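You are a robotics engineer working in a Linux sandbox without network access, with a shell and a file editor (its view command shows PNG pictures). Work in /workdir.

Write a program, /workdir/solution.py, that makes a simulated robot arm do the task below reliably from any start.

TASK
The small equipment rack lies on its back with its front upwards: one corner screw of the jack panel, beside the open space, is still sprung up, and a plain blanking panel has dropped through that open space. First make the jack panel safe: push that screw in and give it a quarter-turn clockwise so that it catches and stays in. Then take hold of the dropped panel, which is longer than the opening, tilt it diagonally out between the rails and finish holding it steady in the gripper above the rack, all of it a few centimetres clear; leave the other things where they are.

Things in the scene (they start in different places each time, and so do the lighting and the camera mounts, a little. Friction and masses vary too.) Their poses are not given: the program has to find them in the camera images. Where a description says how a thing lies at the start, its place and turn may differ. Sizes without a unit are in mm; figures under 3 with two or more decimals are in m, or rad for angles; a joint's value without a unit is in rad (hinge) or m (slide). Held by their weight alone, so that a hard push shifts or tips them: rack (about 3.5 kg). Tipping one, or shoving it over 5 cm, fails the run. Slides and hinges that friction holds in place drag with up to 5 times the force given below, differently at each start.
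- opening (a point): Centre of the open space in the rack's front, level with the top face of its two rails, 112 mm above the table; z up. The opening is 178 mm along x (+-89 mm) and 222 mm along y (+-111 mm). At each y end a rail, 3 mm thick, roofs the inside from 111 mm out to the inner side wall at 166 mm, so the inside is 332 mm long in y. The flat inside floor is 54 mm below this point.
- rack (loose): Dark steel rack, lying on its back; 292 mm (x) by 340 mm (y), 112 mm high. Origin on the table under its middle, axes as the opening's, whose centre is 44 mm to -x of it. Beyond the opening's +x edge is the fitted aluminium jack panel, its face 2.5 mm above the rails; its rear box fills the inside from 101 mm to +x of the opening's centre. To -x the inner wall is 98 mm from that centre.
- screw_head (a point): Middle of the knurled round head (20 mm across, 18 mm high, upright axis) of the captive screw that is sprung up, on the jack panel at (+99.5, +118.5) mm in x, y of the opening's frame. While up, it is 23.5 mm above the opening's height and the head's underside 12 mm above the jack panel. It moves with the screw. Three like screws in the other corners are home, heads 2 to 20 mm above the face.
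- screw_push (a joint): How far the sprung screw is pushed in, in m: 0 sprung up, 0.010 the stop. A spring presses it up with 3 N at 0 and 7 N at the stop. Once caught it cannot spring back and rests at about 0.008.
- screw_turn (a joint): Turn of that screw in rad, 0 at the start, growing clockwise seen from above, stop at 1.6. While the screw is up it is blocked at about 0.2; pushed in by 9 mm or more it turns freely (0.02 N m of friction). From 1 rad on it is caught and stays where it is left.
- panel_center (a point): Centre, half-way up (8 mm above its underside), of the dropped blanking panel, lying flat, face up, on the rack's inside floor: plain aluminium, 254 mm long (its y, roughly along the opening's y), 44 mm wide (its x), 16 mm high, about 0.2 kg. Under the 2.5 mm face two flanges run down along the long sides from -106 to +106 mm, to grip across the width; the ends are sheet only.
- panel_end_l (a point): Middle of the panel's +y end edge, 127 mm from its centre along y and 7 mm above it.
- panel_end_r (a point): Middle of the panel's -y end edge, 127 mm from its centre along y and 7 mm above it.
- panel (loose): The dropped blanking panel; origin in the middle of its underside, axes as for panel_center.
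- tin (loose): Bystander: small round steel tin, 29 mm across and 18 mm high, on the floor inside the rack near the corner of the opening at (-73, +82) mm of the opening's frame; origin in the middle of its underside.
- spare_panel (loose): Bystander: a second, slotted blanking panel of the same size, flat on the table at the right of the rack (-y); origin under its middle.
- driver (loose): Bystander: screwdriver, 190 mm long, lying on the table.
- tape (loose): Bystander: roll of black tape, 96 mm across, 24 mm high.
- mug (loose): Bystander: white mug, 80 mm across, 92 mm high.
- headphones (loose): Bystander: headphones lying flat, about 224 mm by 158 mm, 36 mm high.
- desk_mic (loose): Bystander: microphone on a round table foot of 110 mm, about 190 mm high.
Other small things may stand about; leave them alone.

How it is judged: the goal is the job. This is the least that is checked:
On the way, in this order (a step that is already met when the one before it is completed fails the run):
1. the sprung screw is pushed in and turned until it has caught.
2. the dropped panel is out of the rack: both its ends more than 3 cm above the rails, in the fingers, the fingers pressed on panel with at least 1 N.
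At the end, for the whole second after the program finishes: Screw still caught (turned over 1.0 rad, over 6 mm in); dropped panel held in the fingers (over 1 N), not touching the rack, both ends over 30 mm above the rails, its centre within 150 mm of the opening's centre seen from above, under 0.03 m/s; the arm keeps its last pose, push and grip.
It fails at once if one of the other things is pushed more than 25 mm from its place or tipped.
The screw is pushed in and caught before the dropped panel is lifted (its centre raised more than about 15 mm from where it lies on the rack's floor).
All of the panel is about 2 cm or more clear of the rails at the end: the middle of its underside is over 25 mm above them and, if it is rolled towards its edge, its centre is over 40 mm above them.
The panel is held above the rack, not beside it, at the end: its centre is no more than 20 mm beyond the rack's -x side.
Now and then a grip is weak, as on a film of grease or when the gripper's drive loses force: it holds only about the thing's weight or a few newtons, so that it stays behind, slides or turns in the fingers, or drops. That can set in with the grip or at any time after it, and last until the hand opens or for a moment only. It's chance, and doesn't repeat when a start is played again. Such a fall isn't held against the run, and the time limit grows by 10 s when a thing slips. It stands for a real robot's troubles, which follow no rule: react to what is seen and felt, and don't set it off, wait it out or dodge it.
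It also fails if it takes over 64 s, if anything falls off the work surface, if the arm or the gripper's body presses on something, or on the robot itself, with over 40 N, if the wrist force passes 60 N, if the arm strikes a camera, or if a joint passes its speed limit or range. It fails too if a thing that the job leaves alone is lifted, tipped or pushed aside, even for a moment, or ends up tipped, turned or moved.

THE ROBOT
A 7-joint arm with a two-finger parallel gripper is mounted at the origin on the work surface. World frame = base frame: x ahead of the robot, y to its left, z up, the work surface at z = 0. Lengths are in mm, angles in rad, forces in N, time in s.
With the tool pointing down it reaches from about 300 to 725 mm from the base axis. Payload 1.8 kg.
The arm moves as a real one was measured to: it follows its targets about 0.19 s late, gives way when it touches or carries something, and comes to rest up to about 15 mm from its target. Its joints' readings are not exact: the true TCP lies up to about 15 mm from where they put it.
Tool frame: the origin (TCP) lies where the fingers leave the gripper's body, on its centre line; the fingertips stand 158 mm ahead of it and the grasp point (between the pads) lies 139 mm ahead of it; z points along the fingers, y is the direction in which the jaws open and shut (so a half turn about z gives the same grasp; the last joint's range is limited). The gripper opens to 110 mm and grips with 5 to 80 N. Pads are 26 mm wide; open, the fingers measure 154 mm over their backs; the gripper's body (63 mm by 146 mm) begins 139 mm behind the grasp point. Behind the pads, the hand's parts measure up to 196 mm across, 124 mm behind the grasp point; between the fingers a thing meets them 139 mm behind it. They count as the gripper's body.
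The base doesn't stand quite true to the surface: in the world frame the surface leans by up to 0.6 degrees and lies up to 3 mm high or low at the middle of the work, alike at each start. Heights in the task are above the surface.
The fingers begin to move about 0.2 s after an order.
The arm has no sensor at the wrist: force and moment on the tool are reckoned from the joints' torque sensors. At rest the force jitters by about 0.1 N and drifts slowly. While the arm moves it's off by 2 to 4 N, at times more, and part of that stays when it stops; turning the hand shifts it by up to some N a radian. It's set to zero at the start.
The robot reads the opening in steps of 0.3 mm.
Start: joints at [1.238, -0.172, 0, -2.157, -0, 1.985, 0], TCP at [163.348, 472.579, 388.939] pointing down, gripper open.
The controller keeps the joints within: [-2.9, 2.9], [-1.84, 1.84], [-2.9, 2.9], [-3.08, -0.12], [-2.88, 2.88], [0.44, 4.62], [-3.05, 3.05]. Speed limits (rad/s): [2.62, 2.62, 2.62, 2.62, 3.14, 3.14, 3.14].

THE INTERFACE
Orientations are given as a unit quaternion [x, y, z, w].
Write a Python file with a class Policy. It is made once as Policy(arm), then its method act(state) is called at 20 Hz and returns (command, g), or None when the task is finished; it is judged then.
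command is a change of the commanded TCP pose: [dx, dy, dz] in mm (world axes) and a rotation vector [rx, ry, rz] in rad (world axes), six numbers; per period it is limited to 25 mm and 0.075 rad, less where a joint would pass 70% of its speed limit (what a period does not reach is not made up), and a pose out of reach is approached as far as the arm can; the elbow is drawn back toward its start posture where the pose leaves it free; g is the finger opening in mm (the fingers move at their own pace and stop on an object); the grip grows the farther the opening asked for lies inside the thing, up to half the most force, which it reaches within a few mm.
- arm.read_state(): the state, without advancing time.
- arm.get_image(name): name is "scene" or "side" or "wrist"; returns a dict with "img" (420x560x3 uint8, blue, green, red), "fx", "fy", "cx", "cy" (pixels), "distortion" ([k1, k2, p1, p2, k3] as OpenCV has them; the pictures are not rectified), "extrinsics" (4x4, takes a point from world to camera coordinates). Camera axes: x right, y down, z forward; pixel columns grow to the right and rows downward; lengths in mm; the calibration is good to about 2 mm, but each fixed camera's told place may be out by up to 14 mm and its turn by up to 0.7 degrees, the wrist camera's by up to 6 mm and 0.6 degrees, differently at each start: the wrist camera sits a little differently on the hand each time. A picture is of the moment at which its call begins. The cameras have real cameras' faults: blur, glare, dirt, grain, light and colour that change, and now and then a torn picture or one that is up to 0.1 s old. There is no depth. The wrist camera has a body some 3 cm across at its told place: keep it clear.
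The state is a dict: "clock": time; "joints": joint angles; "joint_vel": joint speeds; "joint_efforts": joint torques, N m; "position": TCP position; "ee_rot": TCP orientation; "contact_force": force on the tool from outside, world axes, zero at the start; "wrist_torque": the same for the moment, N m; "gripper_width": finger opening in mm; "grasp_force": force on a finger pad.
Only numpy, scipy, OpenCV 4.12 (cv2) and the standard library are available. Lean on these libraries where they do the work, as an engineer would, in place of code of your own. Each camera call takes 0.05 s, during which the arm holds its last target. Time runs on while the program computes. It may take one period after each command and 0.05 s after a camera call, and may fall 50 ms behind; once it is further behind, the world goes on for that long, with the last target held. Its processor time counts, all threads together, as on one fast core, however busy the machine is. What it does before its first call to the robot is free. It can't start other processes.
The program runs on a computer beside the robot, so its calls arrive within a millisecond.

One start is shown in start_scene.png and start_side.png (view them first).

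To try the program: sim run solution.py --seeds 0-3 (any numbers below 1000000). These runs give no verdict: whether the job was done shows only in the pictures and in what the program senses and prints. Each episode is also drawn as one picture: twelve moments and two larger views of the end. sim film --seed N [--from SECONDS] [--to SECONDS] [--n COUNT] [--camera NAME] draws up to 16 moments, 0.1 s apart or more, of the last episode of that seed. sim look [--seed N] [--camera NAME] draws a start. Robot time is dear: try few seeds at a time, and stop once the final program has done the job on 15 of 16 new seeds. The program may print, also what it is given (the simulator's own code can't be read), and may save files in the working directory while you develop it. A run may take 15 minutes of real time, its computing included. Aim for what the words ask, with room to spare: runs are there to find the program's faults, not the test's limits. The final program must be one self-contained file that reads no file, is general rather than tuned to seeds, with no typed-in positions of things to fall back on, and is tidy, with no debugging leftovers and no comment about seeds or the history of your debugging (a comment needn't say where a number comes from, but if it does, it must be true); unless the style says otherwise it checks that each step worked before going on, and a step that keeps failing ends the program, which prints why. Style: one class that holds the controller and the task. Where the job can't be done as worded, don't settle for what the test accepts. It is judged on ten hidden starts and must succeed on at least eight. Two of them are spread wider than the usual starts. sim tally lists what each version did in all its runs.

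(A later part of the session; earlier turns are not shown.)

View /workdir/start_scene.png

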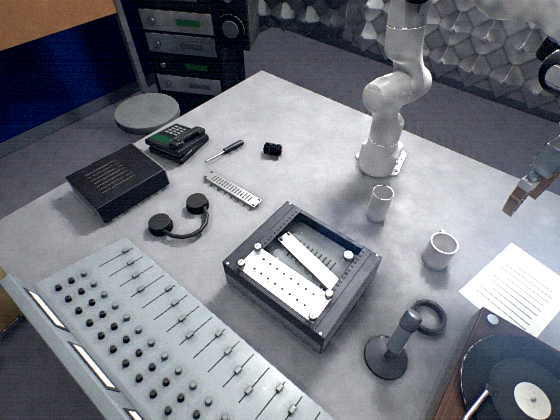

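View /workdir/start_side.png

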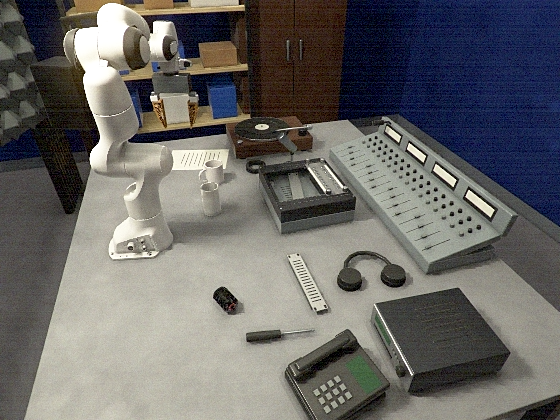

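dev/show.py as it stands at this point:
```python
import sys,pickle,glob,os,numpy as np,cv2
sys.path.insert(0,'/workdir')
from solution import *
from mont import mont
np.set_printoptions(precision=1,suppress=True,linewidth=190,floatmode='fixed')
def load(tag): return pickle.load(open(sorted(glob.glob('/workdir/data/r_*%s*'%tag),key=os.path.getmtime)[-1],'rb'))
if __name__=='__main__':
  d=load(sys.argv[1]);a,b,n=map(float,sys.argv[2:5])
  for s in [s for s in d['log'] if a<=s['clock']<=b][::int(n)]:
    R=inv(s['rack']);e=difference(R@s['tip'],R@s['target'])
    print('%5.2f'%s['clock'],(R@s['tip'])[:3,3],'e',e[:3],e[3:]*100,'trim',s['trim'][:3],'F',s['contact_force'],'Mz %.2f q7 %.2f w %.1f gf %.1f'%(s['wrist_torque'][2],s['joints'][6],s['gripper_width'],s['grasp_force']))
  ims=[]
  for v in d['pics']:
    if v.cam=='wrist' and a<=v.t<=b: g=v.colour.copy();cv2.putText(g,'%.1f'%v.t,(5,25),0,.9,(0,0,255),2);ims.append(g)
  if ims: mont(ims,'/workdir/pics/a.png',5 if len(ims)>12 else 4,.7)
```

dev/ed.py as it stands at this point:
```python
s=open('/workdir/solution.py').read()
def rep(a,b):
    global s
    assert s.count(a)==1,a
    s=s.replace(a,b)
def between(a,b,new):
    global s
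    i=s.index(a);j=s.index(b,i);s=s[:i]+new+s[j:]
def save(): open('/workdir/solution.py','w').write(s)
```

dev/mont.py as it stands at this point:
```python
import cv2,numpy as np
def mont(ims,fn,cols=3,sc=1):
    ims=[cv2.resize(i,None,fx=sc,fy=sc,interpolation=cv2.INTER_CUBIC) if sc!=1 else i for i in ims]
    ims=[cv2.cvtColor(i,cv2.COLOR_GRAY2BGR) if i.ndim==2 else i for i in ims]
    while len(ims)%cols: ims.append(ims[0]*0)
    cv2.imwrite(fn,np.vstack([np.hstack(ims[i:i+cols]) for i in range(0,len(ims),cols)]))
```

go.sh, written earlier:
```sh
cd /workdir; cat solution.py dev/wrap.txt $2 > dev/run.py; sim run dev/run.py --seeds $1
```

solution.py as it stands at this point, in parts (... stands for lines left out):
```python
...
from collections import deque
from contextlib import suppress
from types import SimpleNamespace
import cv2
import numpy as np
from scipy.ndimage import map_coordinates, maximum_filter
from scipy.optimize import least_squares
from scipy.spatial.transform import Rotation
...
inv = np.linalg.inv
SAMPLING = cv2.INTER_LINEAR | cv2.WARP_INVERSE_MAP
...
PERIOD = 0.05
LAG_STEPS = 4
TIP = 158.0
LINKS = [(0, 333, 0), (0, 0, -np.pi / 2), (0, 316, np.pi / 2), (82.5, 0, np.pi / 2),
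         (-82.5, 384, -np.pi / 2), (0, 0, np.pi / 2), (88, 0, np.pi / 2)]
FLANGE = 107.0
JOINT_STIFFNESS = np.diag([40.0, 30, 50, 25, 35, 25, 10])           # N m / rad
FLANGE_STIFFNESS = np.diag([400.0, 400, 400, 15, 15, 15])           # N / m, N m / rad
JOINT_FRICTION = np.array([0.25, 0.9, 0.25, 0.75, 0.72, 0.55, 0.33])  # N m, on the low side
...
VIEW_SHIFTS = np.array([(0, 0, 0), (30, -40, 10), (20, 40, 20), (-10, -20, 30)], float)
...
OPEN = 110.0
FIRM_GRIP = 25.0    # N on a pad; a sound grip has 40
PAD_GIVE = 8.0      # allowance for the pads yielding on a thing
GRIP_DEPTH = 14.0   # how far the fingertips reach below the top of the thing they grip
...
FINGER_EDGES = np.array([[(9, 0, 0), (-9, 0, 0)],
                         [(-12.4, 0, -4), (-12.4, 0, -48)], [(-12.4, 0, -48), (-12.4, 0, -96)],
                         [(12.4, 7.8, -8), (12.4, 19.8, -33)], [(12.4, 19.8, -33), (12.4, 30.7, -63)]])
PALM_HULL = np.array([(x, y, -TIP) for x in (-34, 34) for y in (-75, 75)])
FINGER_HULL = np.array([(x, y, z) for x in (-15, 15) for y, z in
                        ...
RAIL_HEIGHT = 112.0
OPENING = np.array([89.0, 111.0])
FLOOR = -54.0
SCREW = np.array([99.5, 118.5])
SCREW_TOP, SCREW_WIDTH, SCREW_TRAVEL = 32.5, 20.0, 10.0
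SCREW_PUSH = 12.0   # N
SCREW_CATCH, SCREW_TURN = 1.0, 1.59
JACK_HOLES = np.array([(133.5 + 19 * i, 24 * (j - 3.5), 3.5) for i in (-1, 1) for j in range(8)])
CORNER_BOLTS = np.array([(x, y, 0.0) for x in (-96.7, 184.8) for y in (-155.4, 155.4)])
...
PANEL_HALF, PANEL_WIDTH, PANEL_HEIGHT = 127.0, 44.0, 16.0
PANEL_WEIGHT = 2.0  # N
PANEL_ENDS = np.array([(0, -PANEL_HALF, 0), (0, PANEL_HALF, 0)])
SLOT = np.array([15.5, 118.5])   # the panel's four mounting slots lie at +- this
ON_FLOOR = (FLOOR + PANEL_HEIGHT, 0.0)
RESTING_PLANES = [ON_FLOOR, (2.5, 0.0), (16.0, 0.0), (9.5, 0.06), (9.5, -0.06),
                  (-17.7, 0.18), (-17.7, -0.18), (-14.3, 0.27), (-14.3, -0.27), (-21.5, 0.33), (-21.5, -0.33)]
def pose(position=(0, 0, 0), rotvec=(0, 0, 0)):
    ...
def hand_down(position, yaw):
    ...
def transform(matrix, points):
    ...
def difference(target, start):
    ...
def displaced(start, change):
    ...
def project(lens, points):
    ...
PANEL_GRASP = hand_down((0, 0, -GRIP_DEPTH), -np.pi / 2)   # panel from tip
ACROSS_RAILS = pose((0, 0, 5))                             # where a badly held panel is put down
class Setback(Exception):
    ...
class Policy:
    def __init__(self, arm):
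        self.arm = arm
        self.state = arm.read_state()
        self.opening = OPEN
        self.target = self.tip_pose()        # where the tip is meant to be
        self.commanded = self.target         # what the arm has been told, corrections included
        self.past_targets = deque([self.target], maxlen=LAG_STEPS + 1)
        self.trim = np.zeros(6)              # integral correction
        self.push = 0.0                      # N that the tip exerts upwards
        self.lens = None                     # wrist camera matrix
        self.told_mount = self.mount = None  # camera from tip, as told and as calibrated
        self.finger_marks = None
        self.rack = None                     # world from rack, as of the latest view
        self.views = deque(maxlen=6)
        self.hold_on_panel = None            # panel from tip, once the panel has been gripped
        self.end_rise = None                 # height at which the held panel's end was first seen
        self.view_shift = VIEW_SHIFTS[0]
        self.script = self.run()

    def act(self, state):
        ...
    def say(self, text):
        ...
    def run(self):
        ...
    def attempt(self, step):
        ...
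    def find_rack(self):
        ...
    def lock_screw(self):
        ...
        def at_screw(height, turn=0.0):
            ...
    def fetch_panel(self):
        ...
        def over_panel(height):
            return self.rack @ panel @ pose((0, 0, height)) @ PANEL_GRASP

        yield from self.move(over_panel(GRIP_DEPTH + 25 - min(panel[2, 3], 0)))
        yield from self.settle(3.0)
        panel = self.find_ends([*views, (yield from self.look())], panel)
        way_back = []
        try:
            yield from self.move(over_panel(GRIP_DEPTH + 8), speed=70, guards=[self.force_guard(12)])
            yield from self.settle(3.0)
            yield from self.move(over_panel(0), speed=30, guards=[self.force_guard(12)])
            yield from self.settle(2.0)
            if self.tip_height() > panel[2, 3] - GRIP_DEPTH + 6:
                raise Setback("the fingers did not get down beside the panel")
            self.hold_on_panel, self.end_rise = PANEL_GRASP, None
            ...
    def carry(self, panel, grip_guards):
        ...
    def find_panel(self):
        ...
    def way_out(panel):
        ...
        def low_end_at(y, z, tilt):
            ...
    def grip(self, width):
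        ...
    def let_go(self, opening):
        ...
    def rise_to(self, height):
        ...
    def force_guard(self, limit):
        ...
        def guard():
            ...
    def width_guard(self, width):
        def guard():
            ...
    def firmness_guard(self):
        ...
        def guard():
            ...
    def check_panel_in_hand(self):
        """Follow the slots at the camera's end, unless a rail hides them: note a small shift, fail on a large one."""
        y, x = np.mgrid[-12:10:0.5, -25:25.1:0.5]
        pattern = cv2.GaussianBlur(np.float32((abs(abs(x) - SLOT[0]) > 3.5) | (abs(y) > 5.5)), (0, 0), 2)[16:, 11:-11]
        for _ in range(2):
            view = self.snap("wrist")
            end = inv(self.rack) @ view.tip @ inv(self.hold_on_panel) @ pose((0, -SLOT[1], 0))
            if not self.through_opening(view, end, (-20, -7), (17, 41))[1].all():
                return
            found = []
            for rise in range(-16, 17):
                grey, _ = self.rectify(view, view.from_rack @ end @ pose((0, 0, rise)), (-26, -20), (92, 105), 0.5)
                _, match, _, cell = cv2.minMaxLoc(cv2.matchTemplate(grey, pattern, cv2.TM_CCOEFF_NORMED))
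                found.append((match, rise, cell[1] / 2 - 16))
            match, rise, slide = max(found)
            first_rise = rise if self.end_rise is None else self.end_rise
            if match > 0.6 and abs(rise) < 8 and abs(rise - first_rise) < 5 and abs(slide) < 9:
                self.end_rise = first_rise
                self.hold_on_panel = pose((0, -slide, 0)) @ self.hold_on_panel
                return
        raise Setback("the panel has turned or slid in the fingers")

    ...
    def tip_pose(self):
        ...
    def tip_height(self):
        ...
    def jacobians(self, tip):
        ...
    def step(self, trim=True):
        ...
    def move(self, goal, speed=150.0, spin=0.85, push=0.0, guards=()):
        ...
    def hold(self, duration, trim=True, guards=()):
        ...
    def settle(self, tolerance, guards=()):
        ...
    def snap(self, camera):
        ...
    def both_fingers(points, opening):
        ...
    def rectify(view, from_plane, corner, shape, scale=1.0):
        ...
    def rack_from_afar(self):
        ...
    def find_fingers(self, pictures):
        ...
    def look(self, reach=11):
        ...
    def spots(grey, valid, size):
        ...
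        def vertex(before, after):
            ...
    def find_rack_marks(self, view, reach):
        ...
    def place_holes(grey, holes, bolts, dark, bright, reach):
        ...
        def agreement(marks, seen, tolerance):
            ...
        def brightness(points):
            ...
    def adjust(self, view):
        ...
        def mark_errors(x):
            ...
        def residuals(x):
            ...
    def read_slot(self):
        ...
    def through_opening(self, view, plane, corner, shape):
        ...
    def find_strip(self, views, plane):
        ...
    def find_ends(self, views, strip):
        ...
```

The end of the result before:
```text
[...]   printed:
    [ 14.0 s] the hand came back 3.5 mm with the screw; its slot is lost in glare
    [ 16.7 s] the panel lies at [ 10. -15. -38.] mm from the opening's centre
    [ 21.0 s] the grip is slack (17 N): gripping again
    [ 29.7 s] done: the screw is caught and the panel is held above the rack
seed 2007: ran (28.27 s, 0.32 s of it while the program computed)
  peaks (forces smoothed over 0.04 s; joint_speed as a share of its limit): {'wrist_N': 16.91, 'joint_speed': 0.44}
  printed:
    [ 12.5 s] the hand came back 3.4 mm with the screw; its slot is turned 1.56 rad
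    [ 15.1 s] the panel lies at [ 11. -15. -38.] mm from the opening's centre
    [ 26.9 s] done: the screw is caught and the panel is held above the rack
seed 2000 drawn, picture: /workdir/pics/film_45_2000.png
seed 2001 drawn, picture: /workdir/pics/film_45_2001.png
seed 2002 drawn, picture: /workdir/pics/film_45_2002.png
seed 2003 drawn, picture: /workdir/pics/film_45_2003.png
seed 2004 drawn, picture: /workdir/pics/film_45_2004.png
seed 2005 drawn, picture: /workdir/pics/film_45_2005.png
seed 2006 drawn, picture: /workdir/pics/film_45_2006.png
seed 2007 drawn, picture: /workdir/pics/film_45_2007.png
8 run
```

```bash
cd /workdir; sim film --seed 2000 --from 29 --to 41 --n 16 --camera wrist
```

View /workdir/pics/film_45_2000.png

```text
picture: /workdir/pics/part_1_2000.png
```

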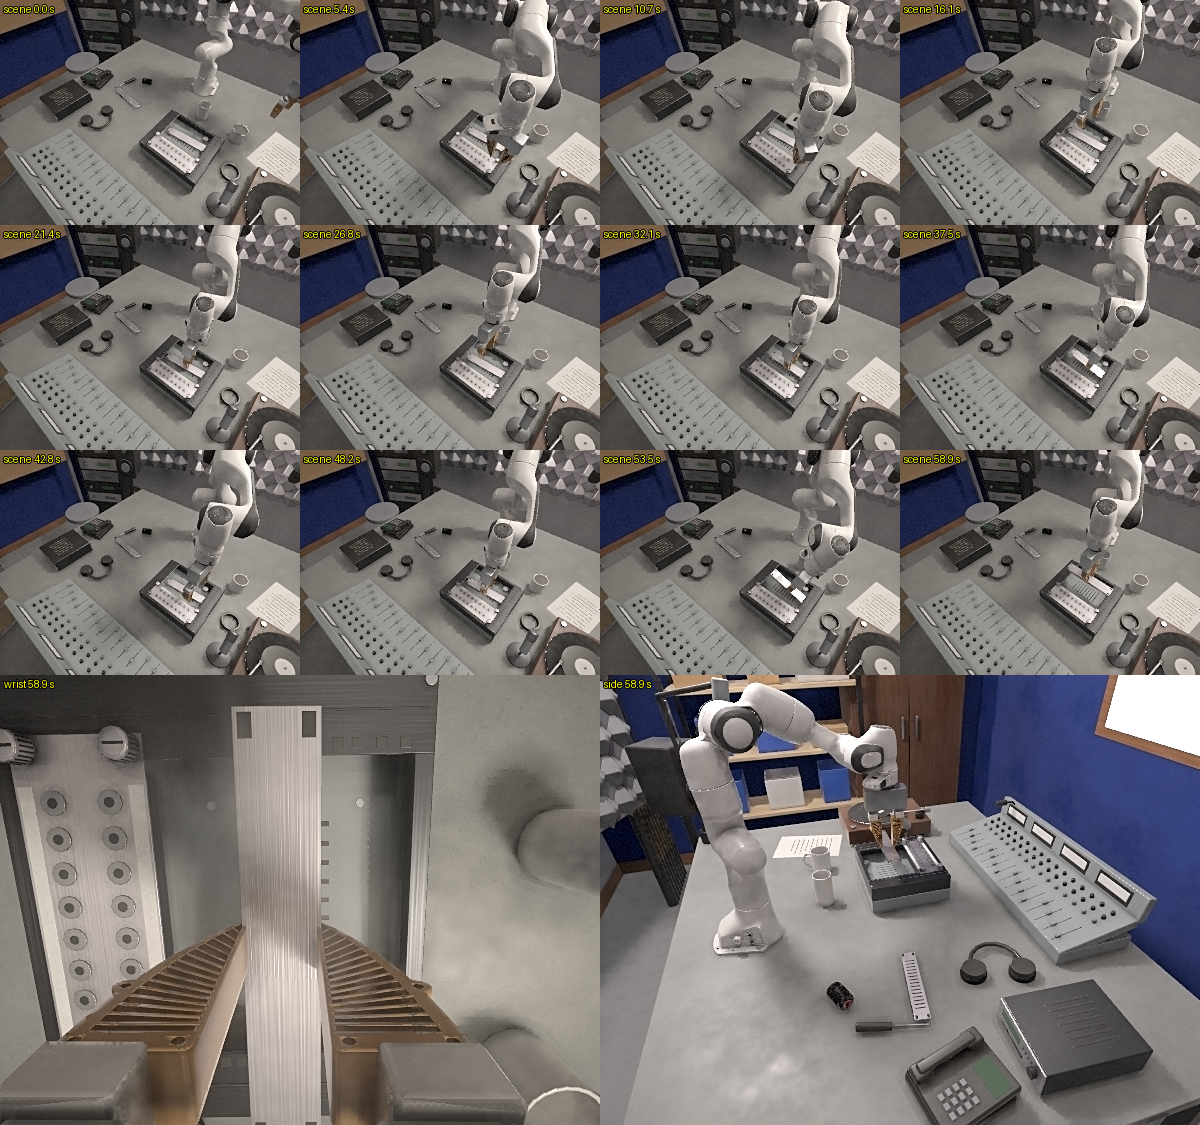

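View /workdir/pics/part_1_2000.png

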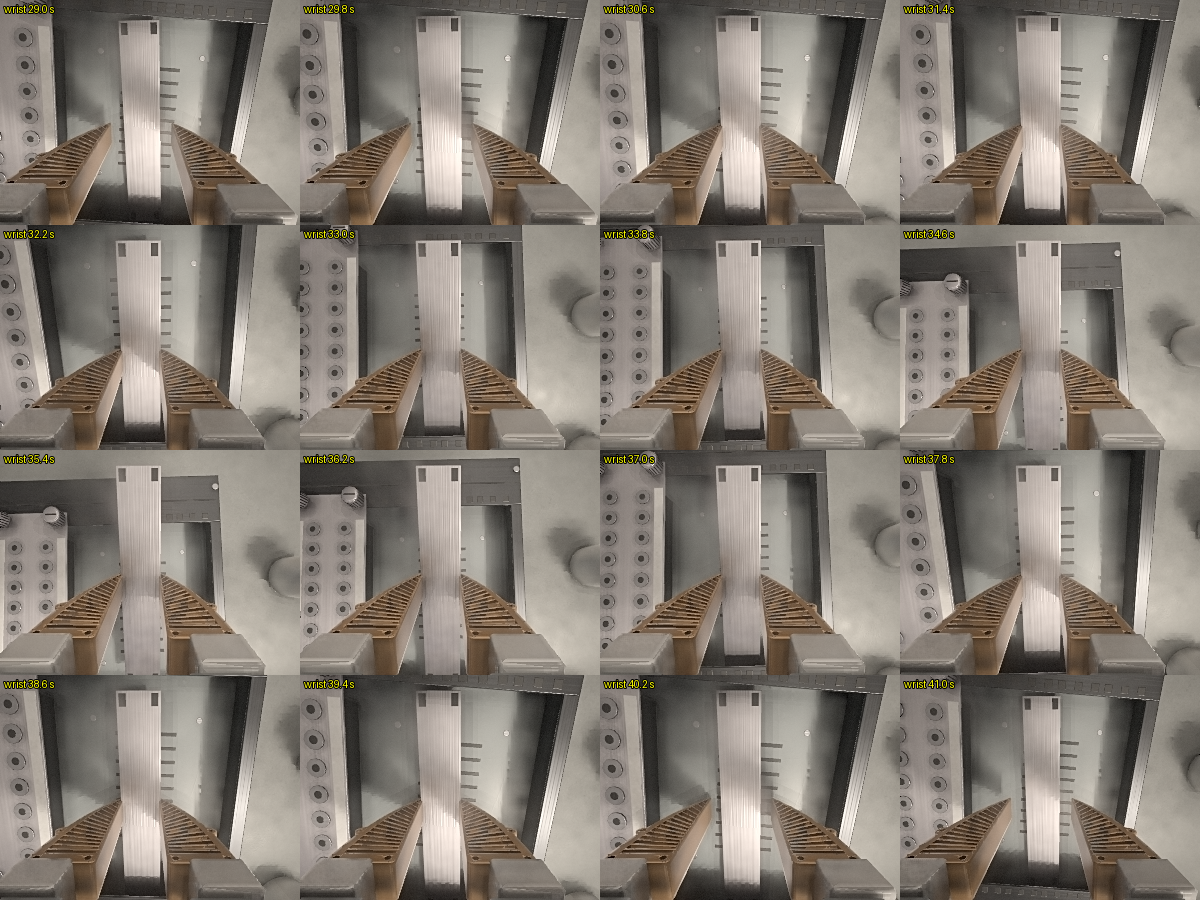

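```bash
cd /workdir/dev; sh go.sh 2000 | grep -v drawn; cat > t13.py <<'E'
from show import *
p=Policy.__new__(Policy);R={};vis=[]
for f in sorted(glob.glob('/workdir/data/r_*'),key=os.path.getmtime)[-9:]:
    d=pickle.load(open(f,'rb'));T=np.array([s['clock'] for s in d['log']])
    V=[v for v in d['pics'] if v.cam=='wrist' and 39<v.w<43]
    for v in V: v.grey=np.log(cv2.cvtColor(v.colour,6).astype('f4')+20)
    V=[v for v in V if p.through_opening(v,inv(v.from_rack)@d['mount']@inv(PANEL_GRASP)@pose((0,-SLOT[1],0)),(-20,-7),(17,41))[1].all()]
    for name,(hx,fn) in dict(e=(19.5,lambda g:g),lin=(19.5,np.exp),hp=(19.5,lambda g:g-cv2.GaussianBlur(g,(0,0),5)),dx=(18.5,None)).items():
      y, x = np.mgrid[-12:14:0.5, -25:25.1:0.5]
      pat = cv2.GaussianBlur(np.float32((abs(abs(x) - SLOT[0]) > 3.5) | (abs(y) > 5.5)), (0, 0), 2)
      if name=='hp': pat=fn(pat)
      if fn is None: fn=lambda g:g
      pat=pat[(y[:,0]>=-4)&(y[:,0]<10)][:,abs(x[0])<=hx];o=[]
      for v in V:
        end=d['mount']@inv(PANEL_GRASP)@pose((0,-SLOT[1],0));found=[]
        for rise in range(-16,17):
            g,_=p.rectify(v,end@pose((0,0,rise)),(-26,-20),(92,105),.5);_,m,_,c=cv2.minMaxLoc(cv2.matchTemplate(fn(g),pat,cv2.TM_CCOEFF_NORMED));found.append((m,rise,c[1]/2-16))
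        o.append(max(found))
      print(f[-8:-4],name,[x[1] for x in o],'%.2f'%min(x[0] for x in o))
for v in V[:8]:
    g,_=p.rectify(v,end,(-30,-20),(200,240),.25);vis.append(np.uint8((np.exp(g)-20).clip(0,255)))
mont(vis,'/workdir/pics/a.png',len(vis))
E
python3 t13.py
```

View /workdir/pics/a.png

```text
seed 2000: ran (28.52 s, 0.33 s of it while the program computed)
  peaks (forces smoothed over 0.04 s; joint_speed as a share of its limit): {'wrist_N': 15.81, 'joint_speed': 0.44}
  printed:
    [ 13.1 s] the hand came back 3.4 mm with the screw; its slot is lost in glare
    [ 15.8 s] the panel lies at [ -7.  13. -38.] mm from the opening's centre
    [ 27.2 s] done: the screw is caught and the panel is held above the rack
    tag 214778_43f3
1 run
8603 e [2, 2, 2, 2, 2] 0.94
8603 lin [1, 1, 1, 1, 1] 0.96
8603 hp [-7, -5, -4, -2, -7] 0.72
8603 dx [2, 2, 2, 2, 2] 0.95
79ac e [-4, -1, -1, 0, 0, -1] 0.84
79ac lin [-4, -1, 0, 0, 0, 0] 0.82
79ac hp [-9, -9, -7, -4, -2, -4] 0.70
79ac dx [-4, 4, 1, 1, 1, 3] 0.85
1ce9 e [-1, 1, 1, 1, 1] 0.90
1ce9 lin [-3, 1, 1, 1, 1] 0.90
1ce9 hp [-10, -10, -4, -2, -7] 0.79
1ce9 dx [-1, 1, 1, 2, 1] 0.90
b4c6 e [1, 1, 0, 2, 0] 0.90
b4c6 lin [3, 2, 2, 2, 2] 0.93
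b4c6 hp [-9, -6, -3, -1, -5] 0.63
b4c6 dx [1, 1, 3, 3, 3] 0.91
a5fd e [2, 2, 2, 0, 2] 0.93
a5fd lin [2, 3, 2, 2, 3] 0.96
a5fd hp [-8, -8, -2, 1, -4] 0.66
a5fd dx [3, 2, 3, 3, 4] 0.93
9b9c e [3, 2, 1, 1, 3] 0.93
9b9c lin [3, 1, 1, 1, 2] 0.96
9b9c hp [-7, -9, -4, -4, -5] 0.70
9b9c dx [3, 2, 2, 4, 3] 0.94
a7ce e [0, 0, 0, 0, 0] 0.95
a7ce lin [2, 2, 1, 1, 1] 0.97
a7ce hp [-6, -6, -4, -3, -3] 0.73
a7ce dx [3, 2, 2, 2, 1] 0.95
de7d e [1, 1, 0, 0, 0] 0.94
de7d lin [3, 2, 1, -1, 0] 0.97
de7d hp [-9, -9, -6, -3, -5] 0.72
de7d dx [1, 3, 3, 1, 4] 0.95
43f3 e [-3, 1, 0, 0, 0, 1] 0.84
43f3 lin [-4, 1, 0, 2, 1, 0] 0.81
43f3 hp [-6, -6, -6, -3, -3, -3] 0.79
43f3 dx [-4, 1, 3, 3, 5, 4] 0.84
```

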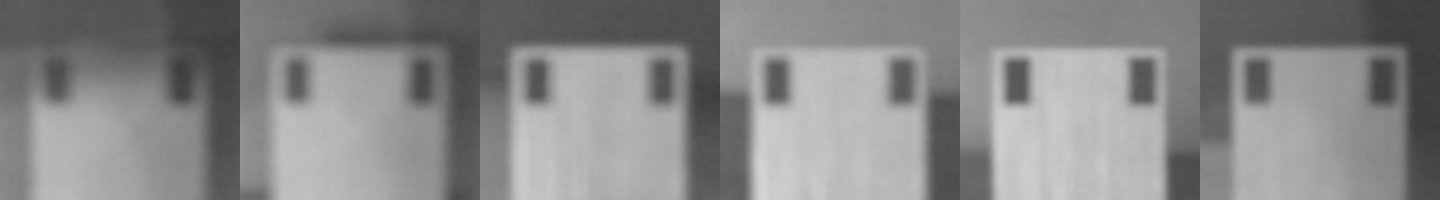

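```bash
cd /workdir/dev; python3 - <<'E'
from ed import *
rep('''            first_rise = rise if self.end_rise is None else self.end_rise
            if match > 0.6 and abs(rise) < 8 and abs(rise - first_rise) < 5 and abs(slide) < 9:
                self.end_rise = first_rise
''','''            if match > 0.6 and abs(rise) < 8 and abs(slide) < 9:
''')
rep("self.hold_on_panel, self.end_rise = PANEL_GRASP, None","self.hold_on_panel = PANEL_GRASP")
rep("        self.end_rise = None                 # height at which the held panel's end was first seen\n","")
save()
E
cd ..; sim run solution.py --seeds 3000-3007 | grep -v drawn;  sim run solution.py --seeds 3008-3015 | grep -v drawn; ls pics | grep _30
```

```text
seed 3000: ran (28.57 s, 0.33 s of it while the program computed)
  peaks (forces smoothed over 0.04 s; joint_speed as a share of its limit): {'wrist_N': 16.1, 'joint_speed': 0.43}
  printed:
    [ 12.8 s] the hand came back 3.4 mm with the screw; its slot is lost in glare
    [ 15.3 s] the panel lies at [ 17. -14. -38.] mm from the opening's centre
    [ 27.2 s] done: the screw is caught and the panel is held above the rack
seed 3001: ran (29.52 s, 0.32 s of it while the program computed)
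  peaks (forces smoothed over 0.04 s; joint_speed as a share of its limit): {'wrist_N': 15.42, 'joint_speed': 0.44}
  printed:
    [ 13.4 s] the hand came back 3.5 mm with the screw; its slot is lost in glare
    [ 16.2 s] the panel lies at [  6.  -8. -38.] mm from the opening's centre
    [ 28.2 s] done: the screw is caught and the panel is held above the rack
seed 3002: ran (27.48 s, 0.33 s of it while the program computed)
  peaks (forces smoothed over 0.04 s; joint_speed as a share of its limit): {'wrist_N': 16.9, 'joint_speed': 0.44}
  printed:
    [ 12.0 s] the hand came back 3.4 mm with the screw; its slot is turned 1.56 rad
    [ 14.4 s] the panel lies at [ 22.  -5. -38.] mm from the opening's centre
    [ 26.1 s] done: the screw is caught and the panel is held above the rack
seed 3003: ran (27.42 s, 0.32 s of it while the program computed)
  peaks (forces smoothed over 0.04 s; joint_speed as a share of its limit): {'wrist_N': 16.99, 'joint_speed': 0.44}
  printed:
    [ 12.1 s] the hand came back 3.4 mm with the screw; its slot is lost in glare
    [ 14.7 s] the panel lies at [ -3.   7. -38.] mm from the opening's centre
    [ 26.1 s] done: the screw is caught and the panel is held above the rack
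seed 3004: ran (28.37 s, 0.33 s of it while the program computed)
  peaks (forces smoothed over 0.04 s; joint_speed as a share of its limit): {'wrist_N': 16.24, 'joint_speed': 0.43}
  printed:
    [ 13.3 s] the hand came back 3.4 mm with the screw; its slot is turned 1.64 rad
    [ 16.1 s] the panel lies at [-24.  10. -38.] mm from the opening's centre
    [ 27.0 s] done: the screw is caught and the panel is held above the rack
seed 3005: ran (29.52 s, 0.32 s of it while the program computed)
  peaks (forces smoothed over 0.04 s; joint_speed as a share of its limit): {'wrist_N': 15.78, 'joint_speed': 0.44}
  printed:
    [ 13.4 s] the hand came back 3.4 mm with the screw; its slot is turned 1.56 rad
    [ 16.0 s] the panel lies at [  5. -31. -38.] mm from the opening's centre
    [ 28.2 s] done: the screw is caught and the panel is held above the rack
seed 3006: ran (28.55 s, 0.3 s of it while the program computed)
  peaks (forces smoothed over 0.04 s; joint_speed as a share of its limit): {'wrist_N': 16.18, 'joint_speed': 0.44}
  printed:
    [ 12.9 s] the hand came back 3.4 mm with the screw; its slot is turned 1.56 rad
    [ 15.6 s] the panel lies at [ 11. -12. -38.] mm from the opening's centre
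    [ 27.2 s] done: the screw is caught and the panel is held above the rack
seed 3007: ran (27.57 s, 0.32 s of it while the program computed)
  peaks (forces smoothed over 0.04 s; joint_speed as a share of its limit): {'wrist_N': 16.86, 'joint_speed': 0.45}
  printed:
    [ 12.3 s] the hand came back 3.4 mm with the screw; its slot is turned 1.56 rad
    [ 14.9 s] the panel lies at [  9.   8. -38.] mm from the opening's centre
    [ 26.2 s] done: the screw is caught and the panel is held above the rack
8 run
seed 3008: ran (28.67 s, 0.33 s of it while the program computed)
  peaks (forces smoothed over 0.04 s; joint_speed as a share of its limit): {'wrist_N': 16.02, 'joint_speed': 0.44}
  printed:
    [ 12.8 s] the hand came back 3.4 mm with the screw; its slot is turned 1.56 rad
    [ 15.5 s] the panel lies at [ 14.  -8. -38.] mm from the opening's centre
    [ 27.3 s] done: the screw is caught and the panel is held above the rack
seed 3009: ran (29.57 s, 0.33 s of it while the program computed)
  peaks (forces smoothed over 0.04 s; joint_speed as a share of its limit): {'wrist_N': 17.03, 'joint_speed': 0.45}
  printed:
    [ 12.5 s] the hand came back 3.3 mm with the screw; its slot is turned 1.48 rad
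    [ 15.1 s] the panel lies at [ 39.  14. -38.] mm from the opening's centre
    [ 28.2 s] done: the screw is caught and the panel is held above the rack
seed 3010: ran (27.82 s, 0.33 s of it while the program computed)
  peaks (forces smoothed over 0.04 s; joint_speed as a share of its limit): {'wrist_N': 16.76, 'joint_speed': 0.44}
  printed:
    [ 12.3 s] the hand came back 3.4 mm with the screw; its slot is turned 1.56 rad
    [ 14.9 s] the panel lies at [ 21.  15. -38.] mm from the opening's centre
    [ 26.5 s] done: the screw is caught and the panel is held above the rack
seed 3011: ran (29.72 s, 0.33 s of it while the program computed)
  peaks (forces smoothed over 0.04 s; joint_speed as a share of its limit): {'wrist_N': 16.63, 'joint_speed': 0.43}
  printed:
    [ 13.5 s] the hand came back 3.5 mm with the screw; its slot is turned 1.64 rad
    [ 16.4 s] the panel lies at [ 18. -14. -38.] mm from the opening's centre
    [ 28.4 s] done: the screw is caught and the panel is held above the rack
seed 3012: ran (27.42 s, 0.33 s of it while the program computed)
  peaks (forces smoothed over 0.04 s; joint_speed as a share of its limit): {'wrist_N': 16.88, 'joint_speed': 0.45}
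  printed:
    [ 12.3 s] the hand came back 3.4 mm with the screw; its slot is turned 1.56 rad
    [ 14.9 s] the panel lies at [ 12.   4. -38.] mm from the opening's centre
    [ 26.1 s] done: the screw is caught and the panel is held above the rack
seed 3013: ran (27.37 s, 0.32 s of it while the program computed)
  peaks (forces smoothed over 0.04 s; joint_speed as a share of its limit): {'wrist_N': 16.56, 'joint_speed': 0.44}
  printed:
    [ 12.1 s] the hand came back 3.4 mm with the screw; its slot is turned 1.56 rad
    [ 14.6 s] the panel lies at [ -5.  -9. -38.] mm from the opening's centre
    [ 26.0 s] done: the screw is caught and the panel is held above the rack
seed 3014: ran (29.07 s, 0.32 s of it while the program computed)
  peaks (forces smoothed over 0.04 s; joint_speed as a share of its limit): {'wrist_N': 15.88, 'joint_speed': 0.44}
  printed:
    [ 13.4 s] the hand came back 3.4 mm with the screw; its slot is turned 1.64 rad
    [ 16.0 s] the panel lies at [ 28.  14. -38.] mm from the opening's centre
    [ 27.7 s] done: the screw is caught and the panel is held above the rack
seed 3015: ran (28.62 s, 0.32 s of it while the program computed)
  peaks (forces smoothed over 0.04 s; joint_speed as a share of its limit): {'wrist_N': 16.18, 'joint_speed': 0.44}
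  printed:
    [ 12.8 s] the hand came back 3.4 mm with the screw; its slot is turned 1.64 rad
    [ 15.5 s] the panel lies at [ -2. -16. -38.] mm from the opening's centre
    [ 27.3 s] done: the screw is caught and the panel is held above the rack
8 run
film_54_3000.png
film_54_3001.png
film_54_3002.png
film_54_3003.png
film_54_3004.png
film_54_3005.png
film_54_3006.png
film_54_3007.png
film_62_3008.png
film_62_3009.png
film_62_3010.png
film_62_3011.png
film_62_3012.png
film_62_3013.png
film_62_3014.png
film_62_3015.png
```

```bash
cd /workdir; for s in 3000 3001 3003; do sim film --seed $s --from 11.6 --to 14 --n 4 --camera wrist; done; sim film --seed 3004 --from 16 --to 27 --n 12 --camera wrist; sim film --seed 3009 --from 16 --to 24 --n 12 --camera wrist; cd dev; python3 -c "
import glob,cv2
from mont import *
F=sorted(glob.glob('../pics/film_*_30??.png'),key=lambda f:f[-8:])
mont([cv2.imread(f)[675:] for f in F],'../pics/a.png',3,.52)
I=[cv2.imread(glob.glob('../pics/part_*_%d.png'%s)[0]) for s in (3000,3001,3003)];print([i.shape for i in I]);cv2.imwrite('../pics/b.png',np.vstack(I))
I=[cv2.imread(glob.glob('../pics/part_*_%d.png'%s)[0]) for s in (3004,3009)];cv2.imwrite('../pics/c.png',np.vstack(I))
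"; cd ..; sim tally; python3 -m pyflakes solution.py; grep -n -i "seed\|debug" solution.py; wc -l solution.py
```

View /workdir/pics/a.png

View /workdir/pics/b.png

View /workdir/pics/c.png

```text
picture: /workdir/pics/part_2_3000.png
picture: /workdir/pics/part_3_3001.png
picture: /workdir/pics/part_4_3003.png
picture: /workdir/pics/part_5_3004.png
picture: /workdir/pics/part_6_3009.png
[(900, 1200, 3), (900, 1200, 3), (900, 1200, 3)]
version 1, dev/survey.py: 1 runs, on seeds 0; peak wrist force 1 N, highest fall 0 mm, largest shift of a thing to be left alone 0 mm
version 2, dev/survey2.py: 4 runs, on seeds 1-4; peak wrist force 2 N, highest fall 0 mm, largest shift of a thing to be left alone 0 mm
version 3, dev/sysid.py: 1 runs, on seeds 5; peak wrist force 1 N, highest fall 0 mm, largest shift of a thing to be left alone 0 mm
version 4, dev/run.py: 1 runs, on seeds 1; peak wrist force 15 N, highest fall 0 mm, largest shift of a thing to be left alone 0 mm
version 5, dev/run.py: 2 runs, on seeds 2-3; peak wrist force 16 N, highest fall 0 mm, largest shift of a thing to be left alone 0 mm
version 6, dev/run.py: 8 runs, on seeds 4-11; peak wrist force 17 N, highest fall 0 mm, largest shift of a thing to be left alone 0 mm
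version 7, dev/run.py: 8 runs, on seeds 12-19; peak wrist force 17 N, highest fall 52 mm, largest shift of a thing to be left alone 0 mm
version 8, dev/run.py: 4 runs, on seeds 17-20; peak wrist force 17 N, highest fall 0 mm, largest shift of a thing to be left alone 0 mm
version 9, dev/run.py: 8 runs, on seeds 100-107; peak wrist force 17 N, highest fall 0 mm, largest shift of a thing to be left alone 0 mm
version 10, solution.py: 8 runs, on seeds 2000-2007; peak wrist force 17 N, highest fall 1 mm, largest shift of a thing to be left alone 0 mm
version 11, dev/run.py: 1 runs, on seeds 2000; peak wrist force 16 N, highest fall 0 mm, largest shift of a thing to be left alone 0 mm
version 12, solution.py as it stands: 16 runs, on seeds 3000-3015; peak wrist force 17 N, highest fall 0 mm, largest shift of a thing to be left alone 0 mm
693 solution.py
```

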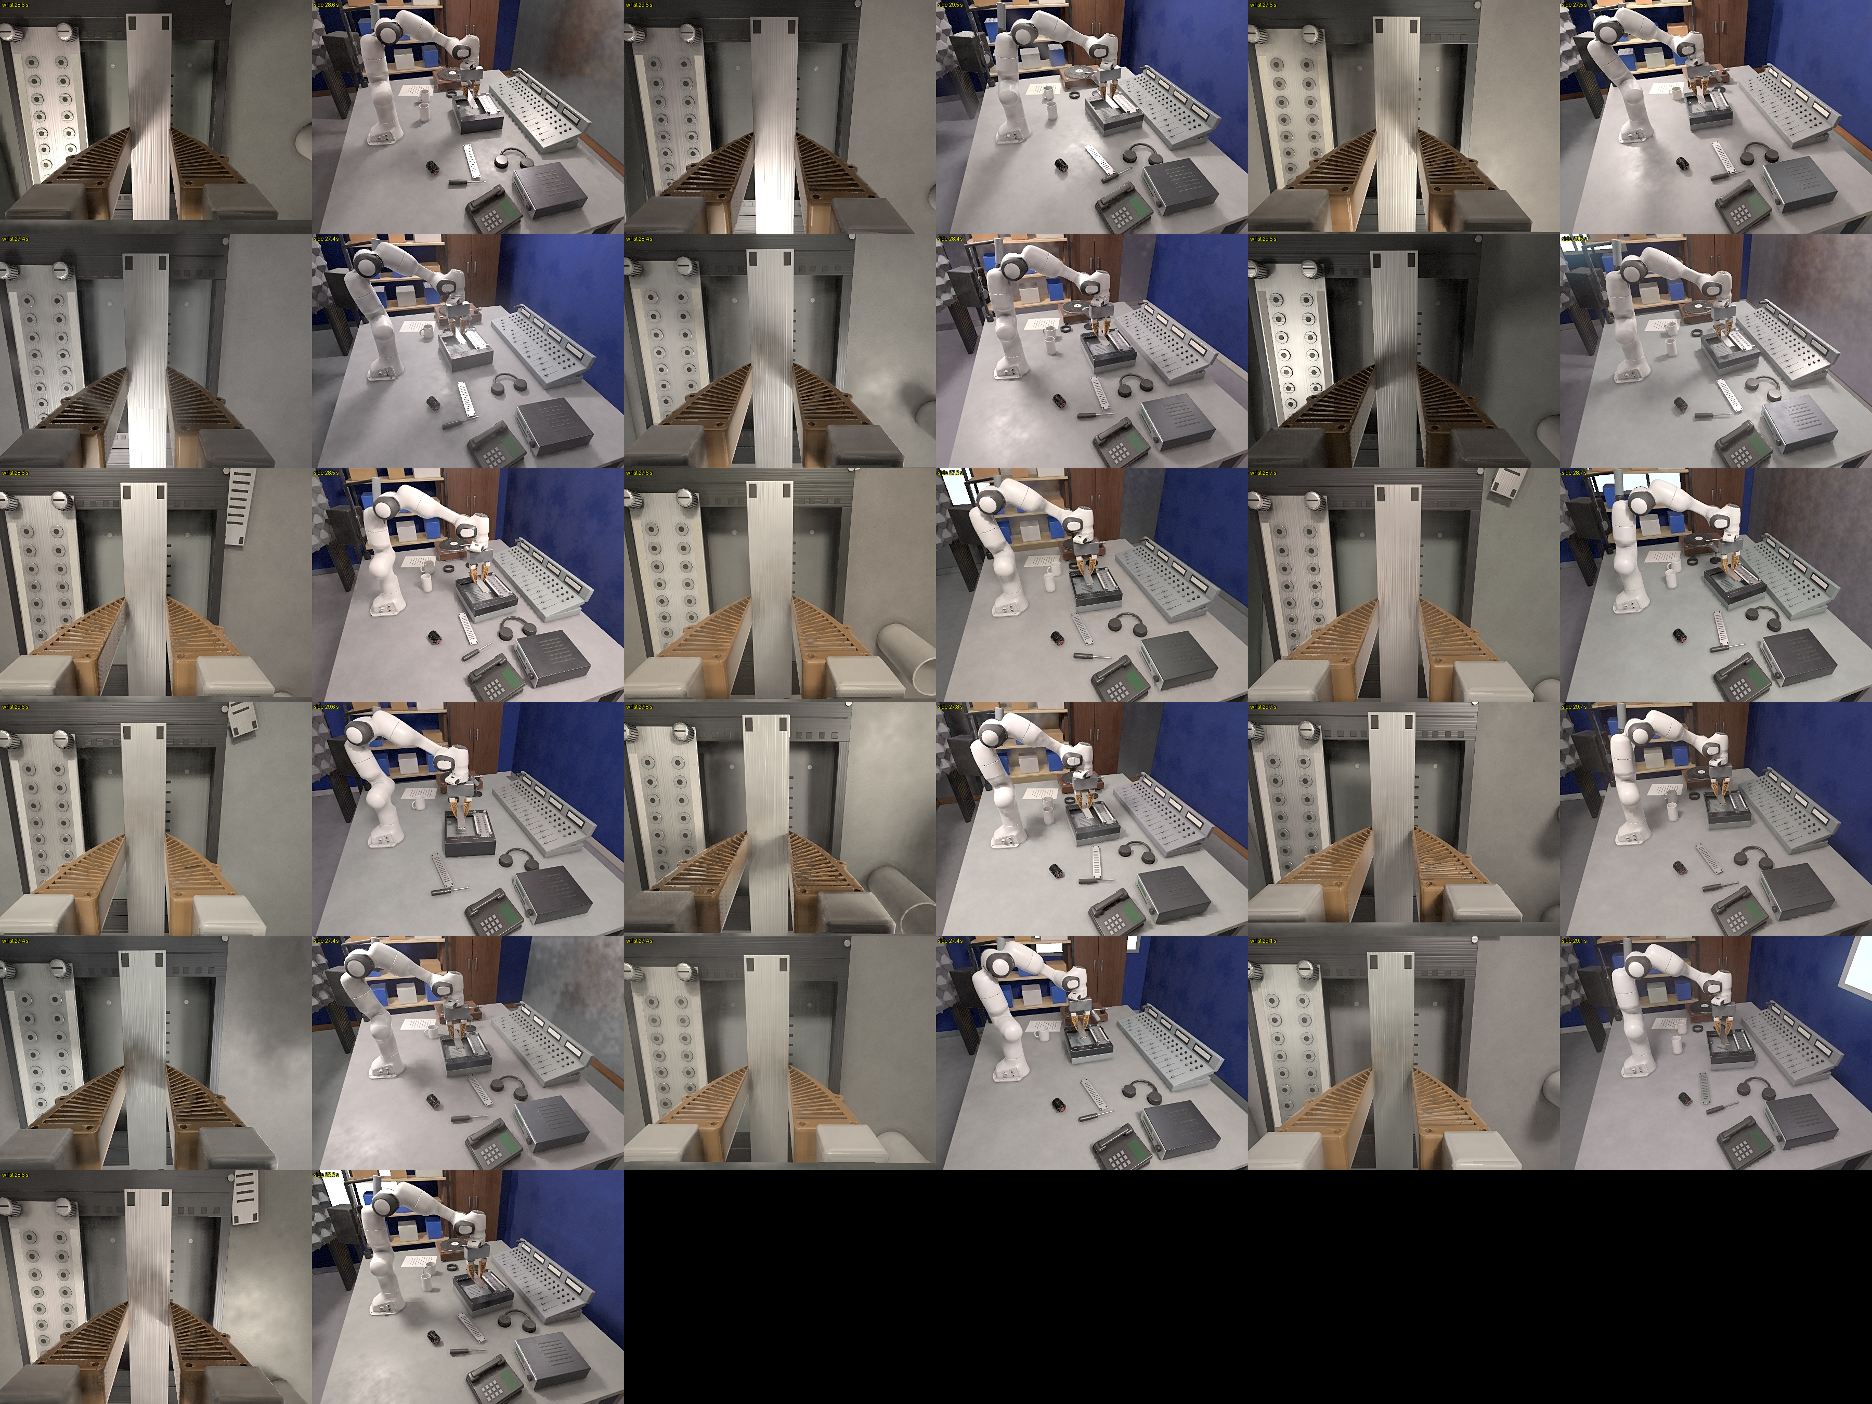

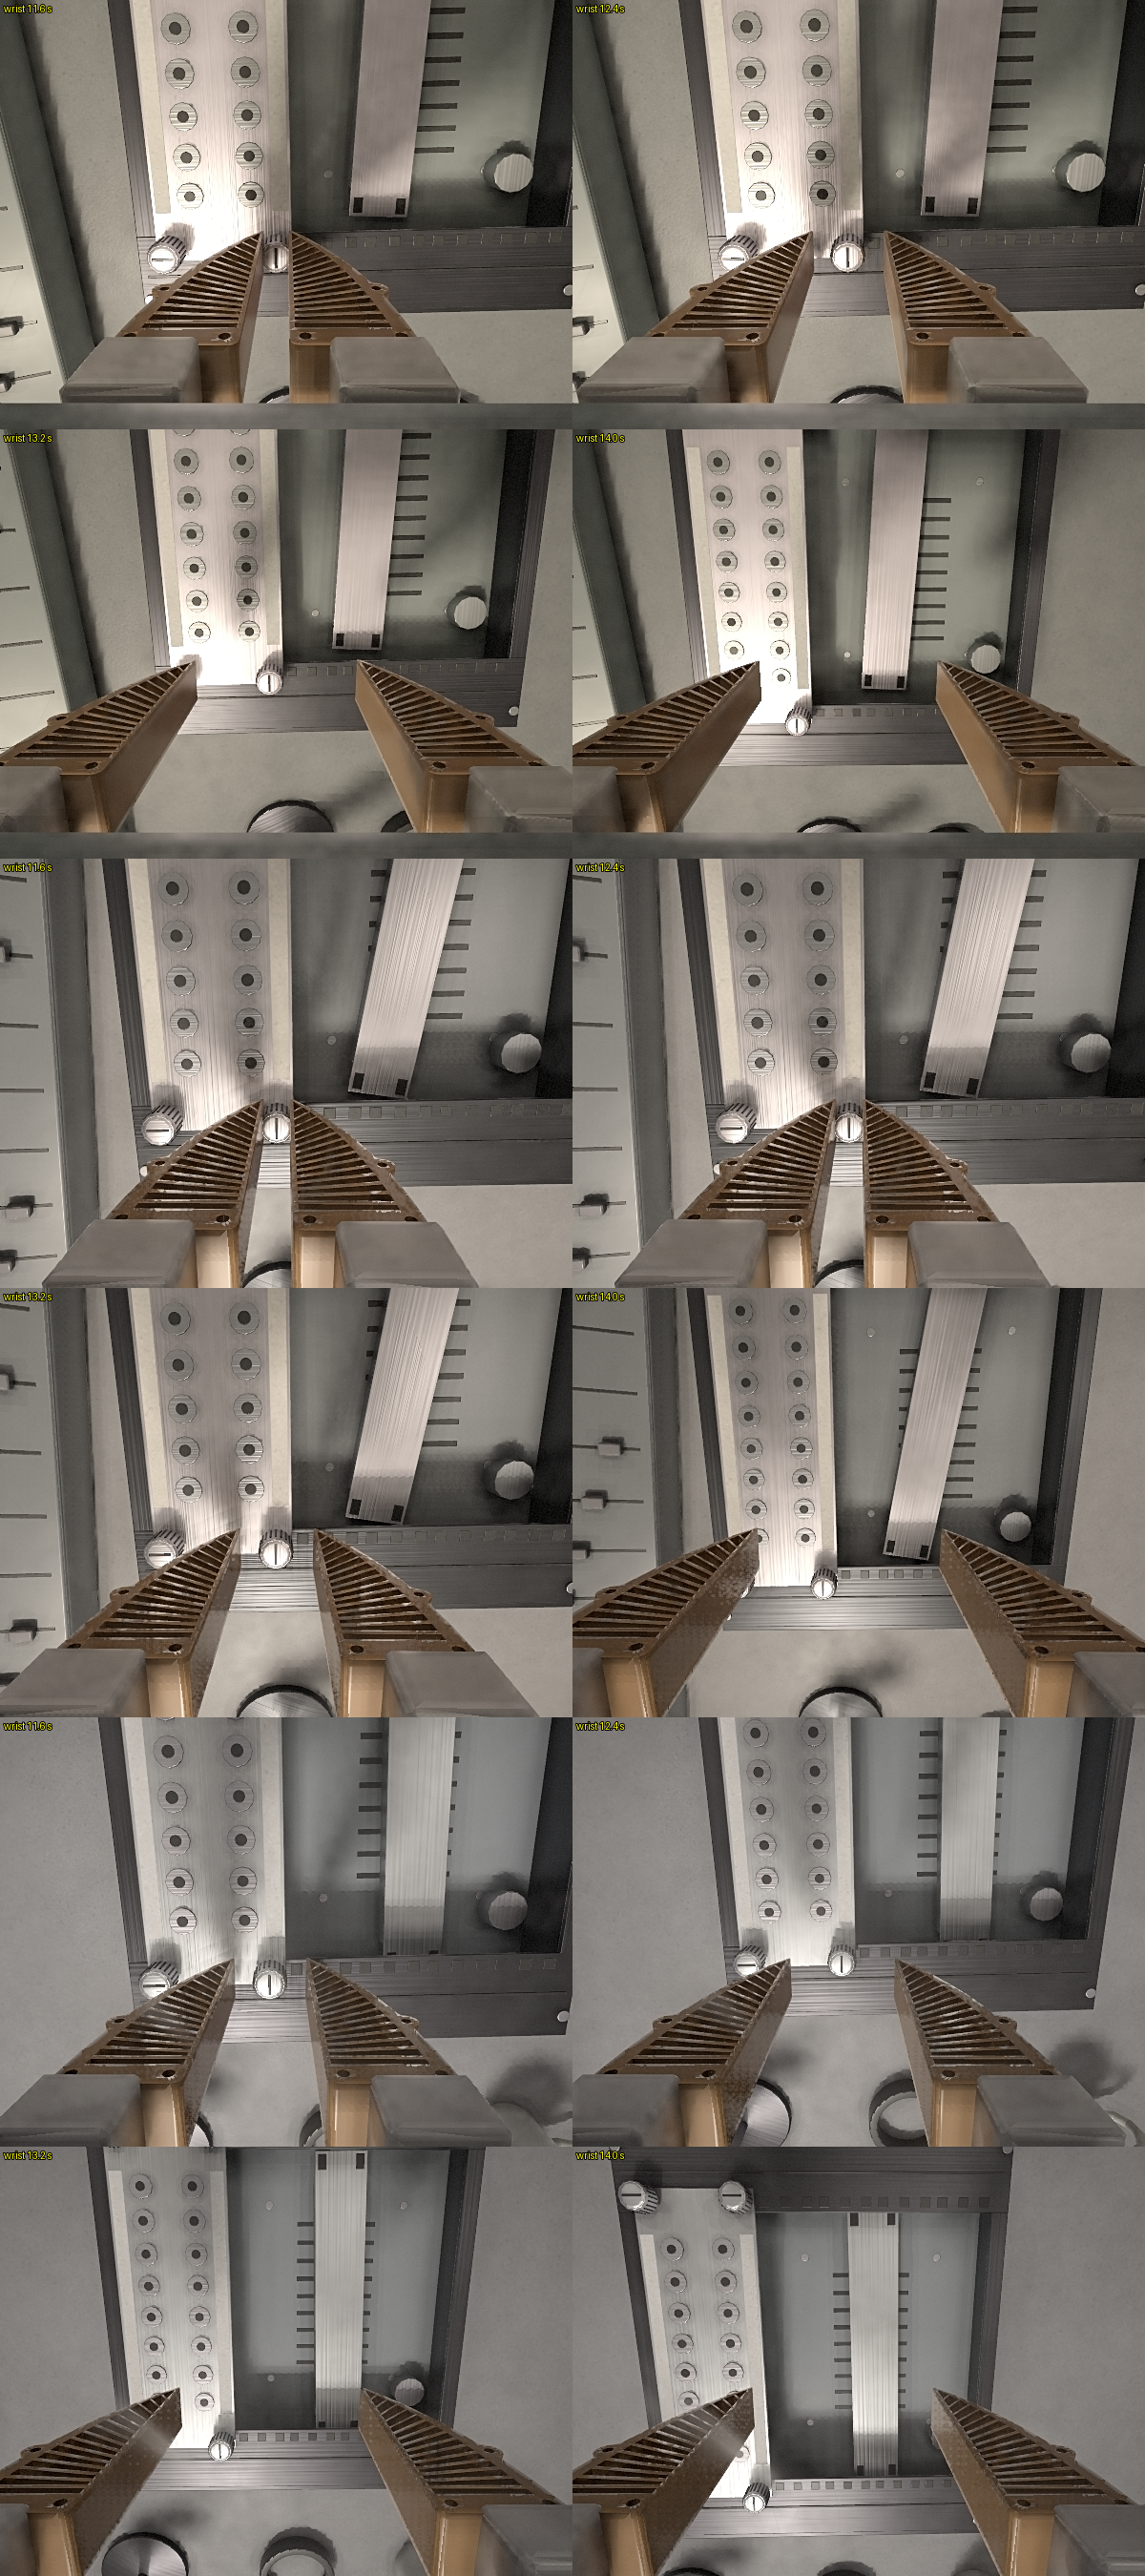

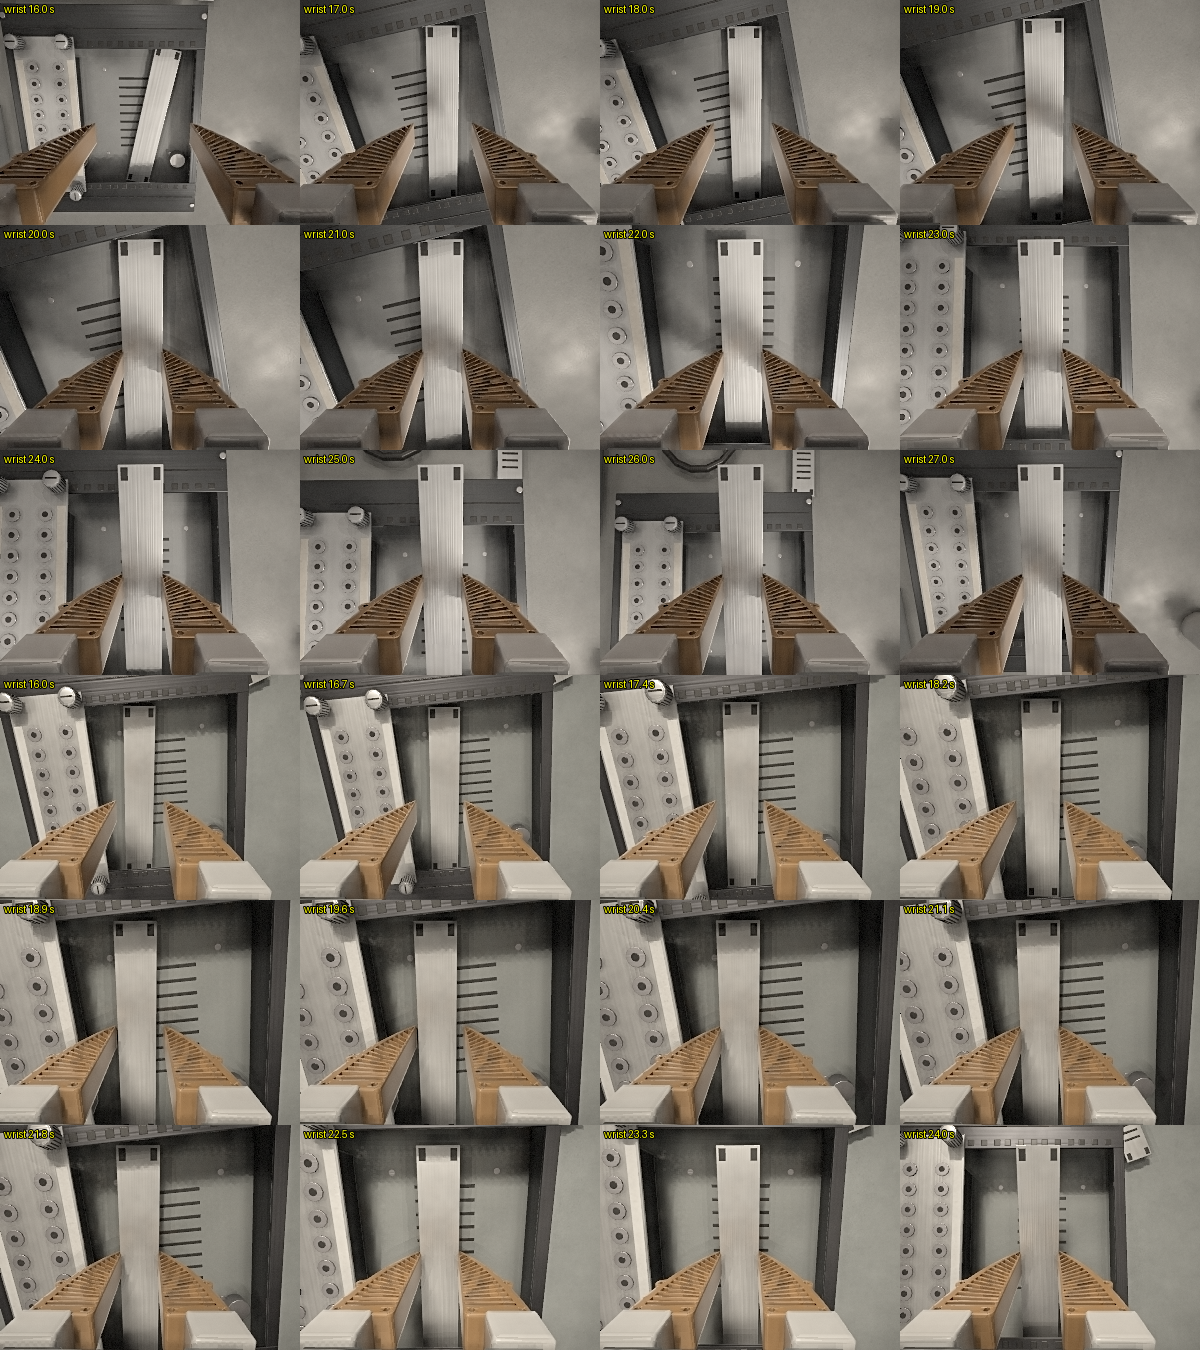

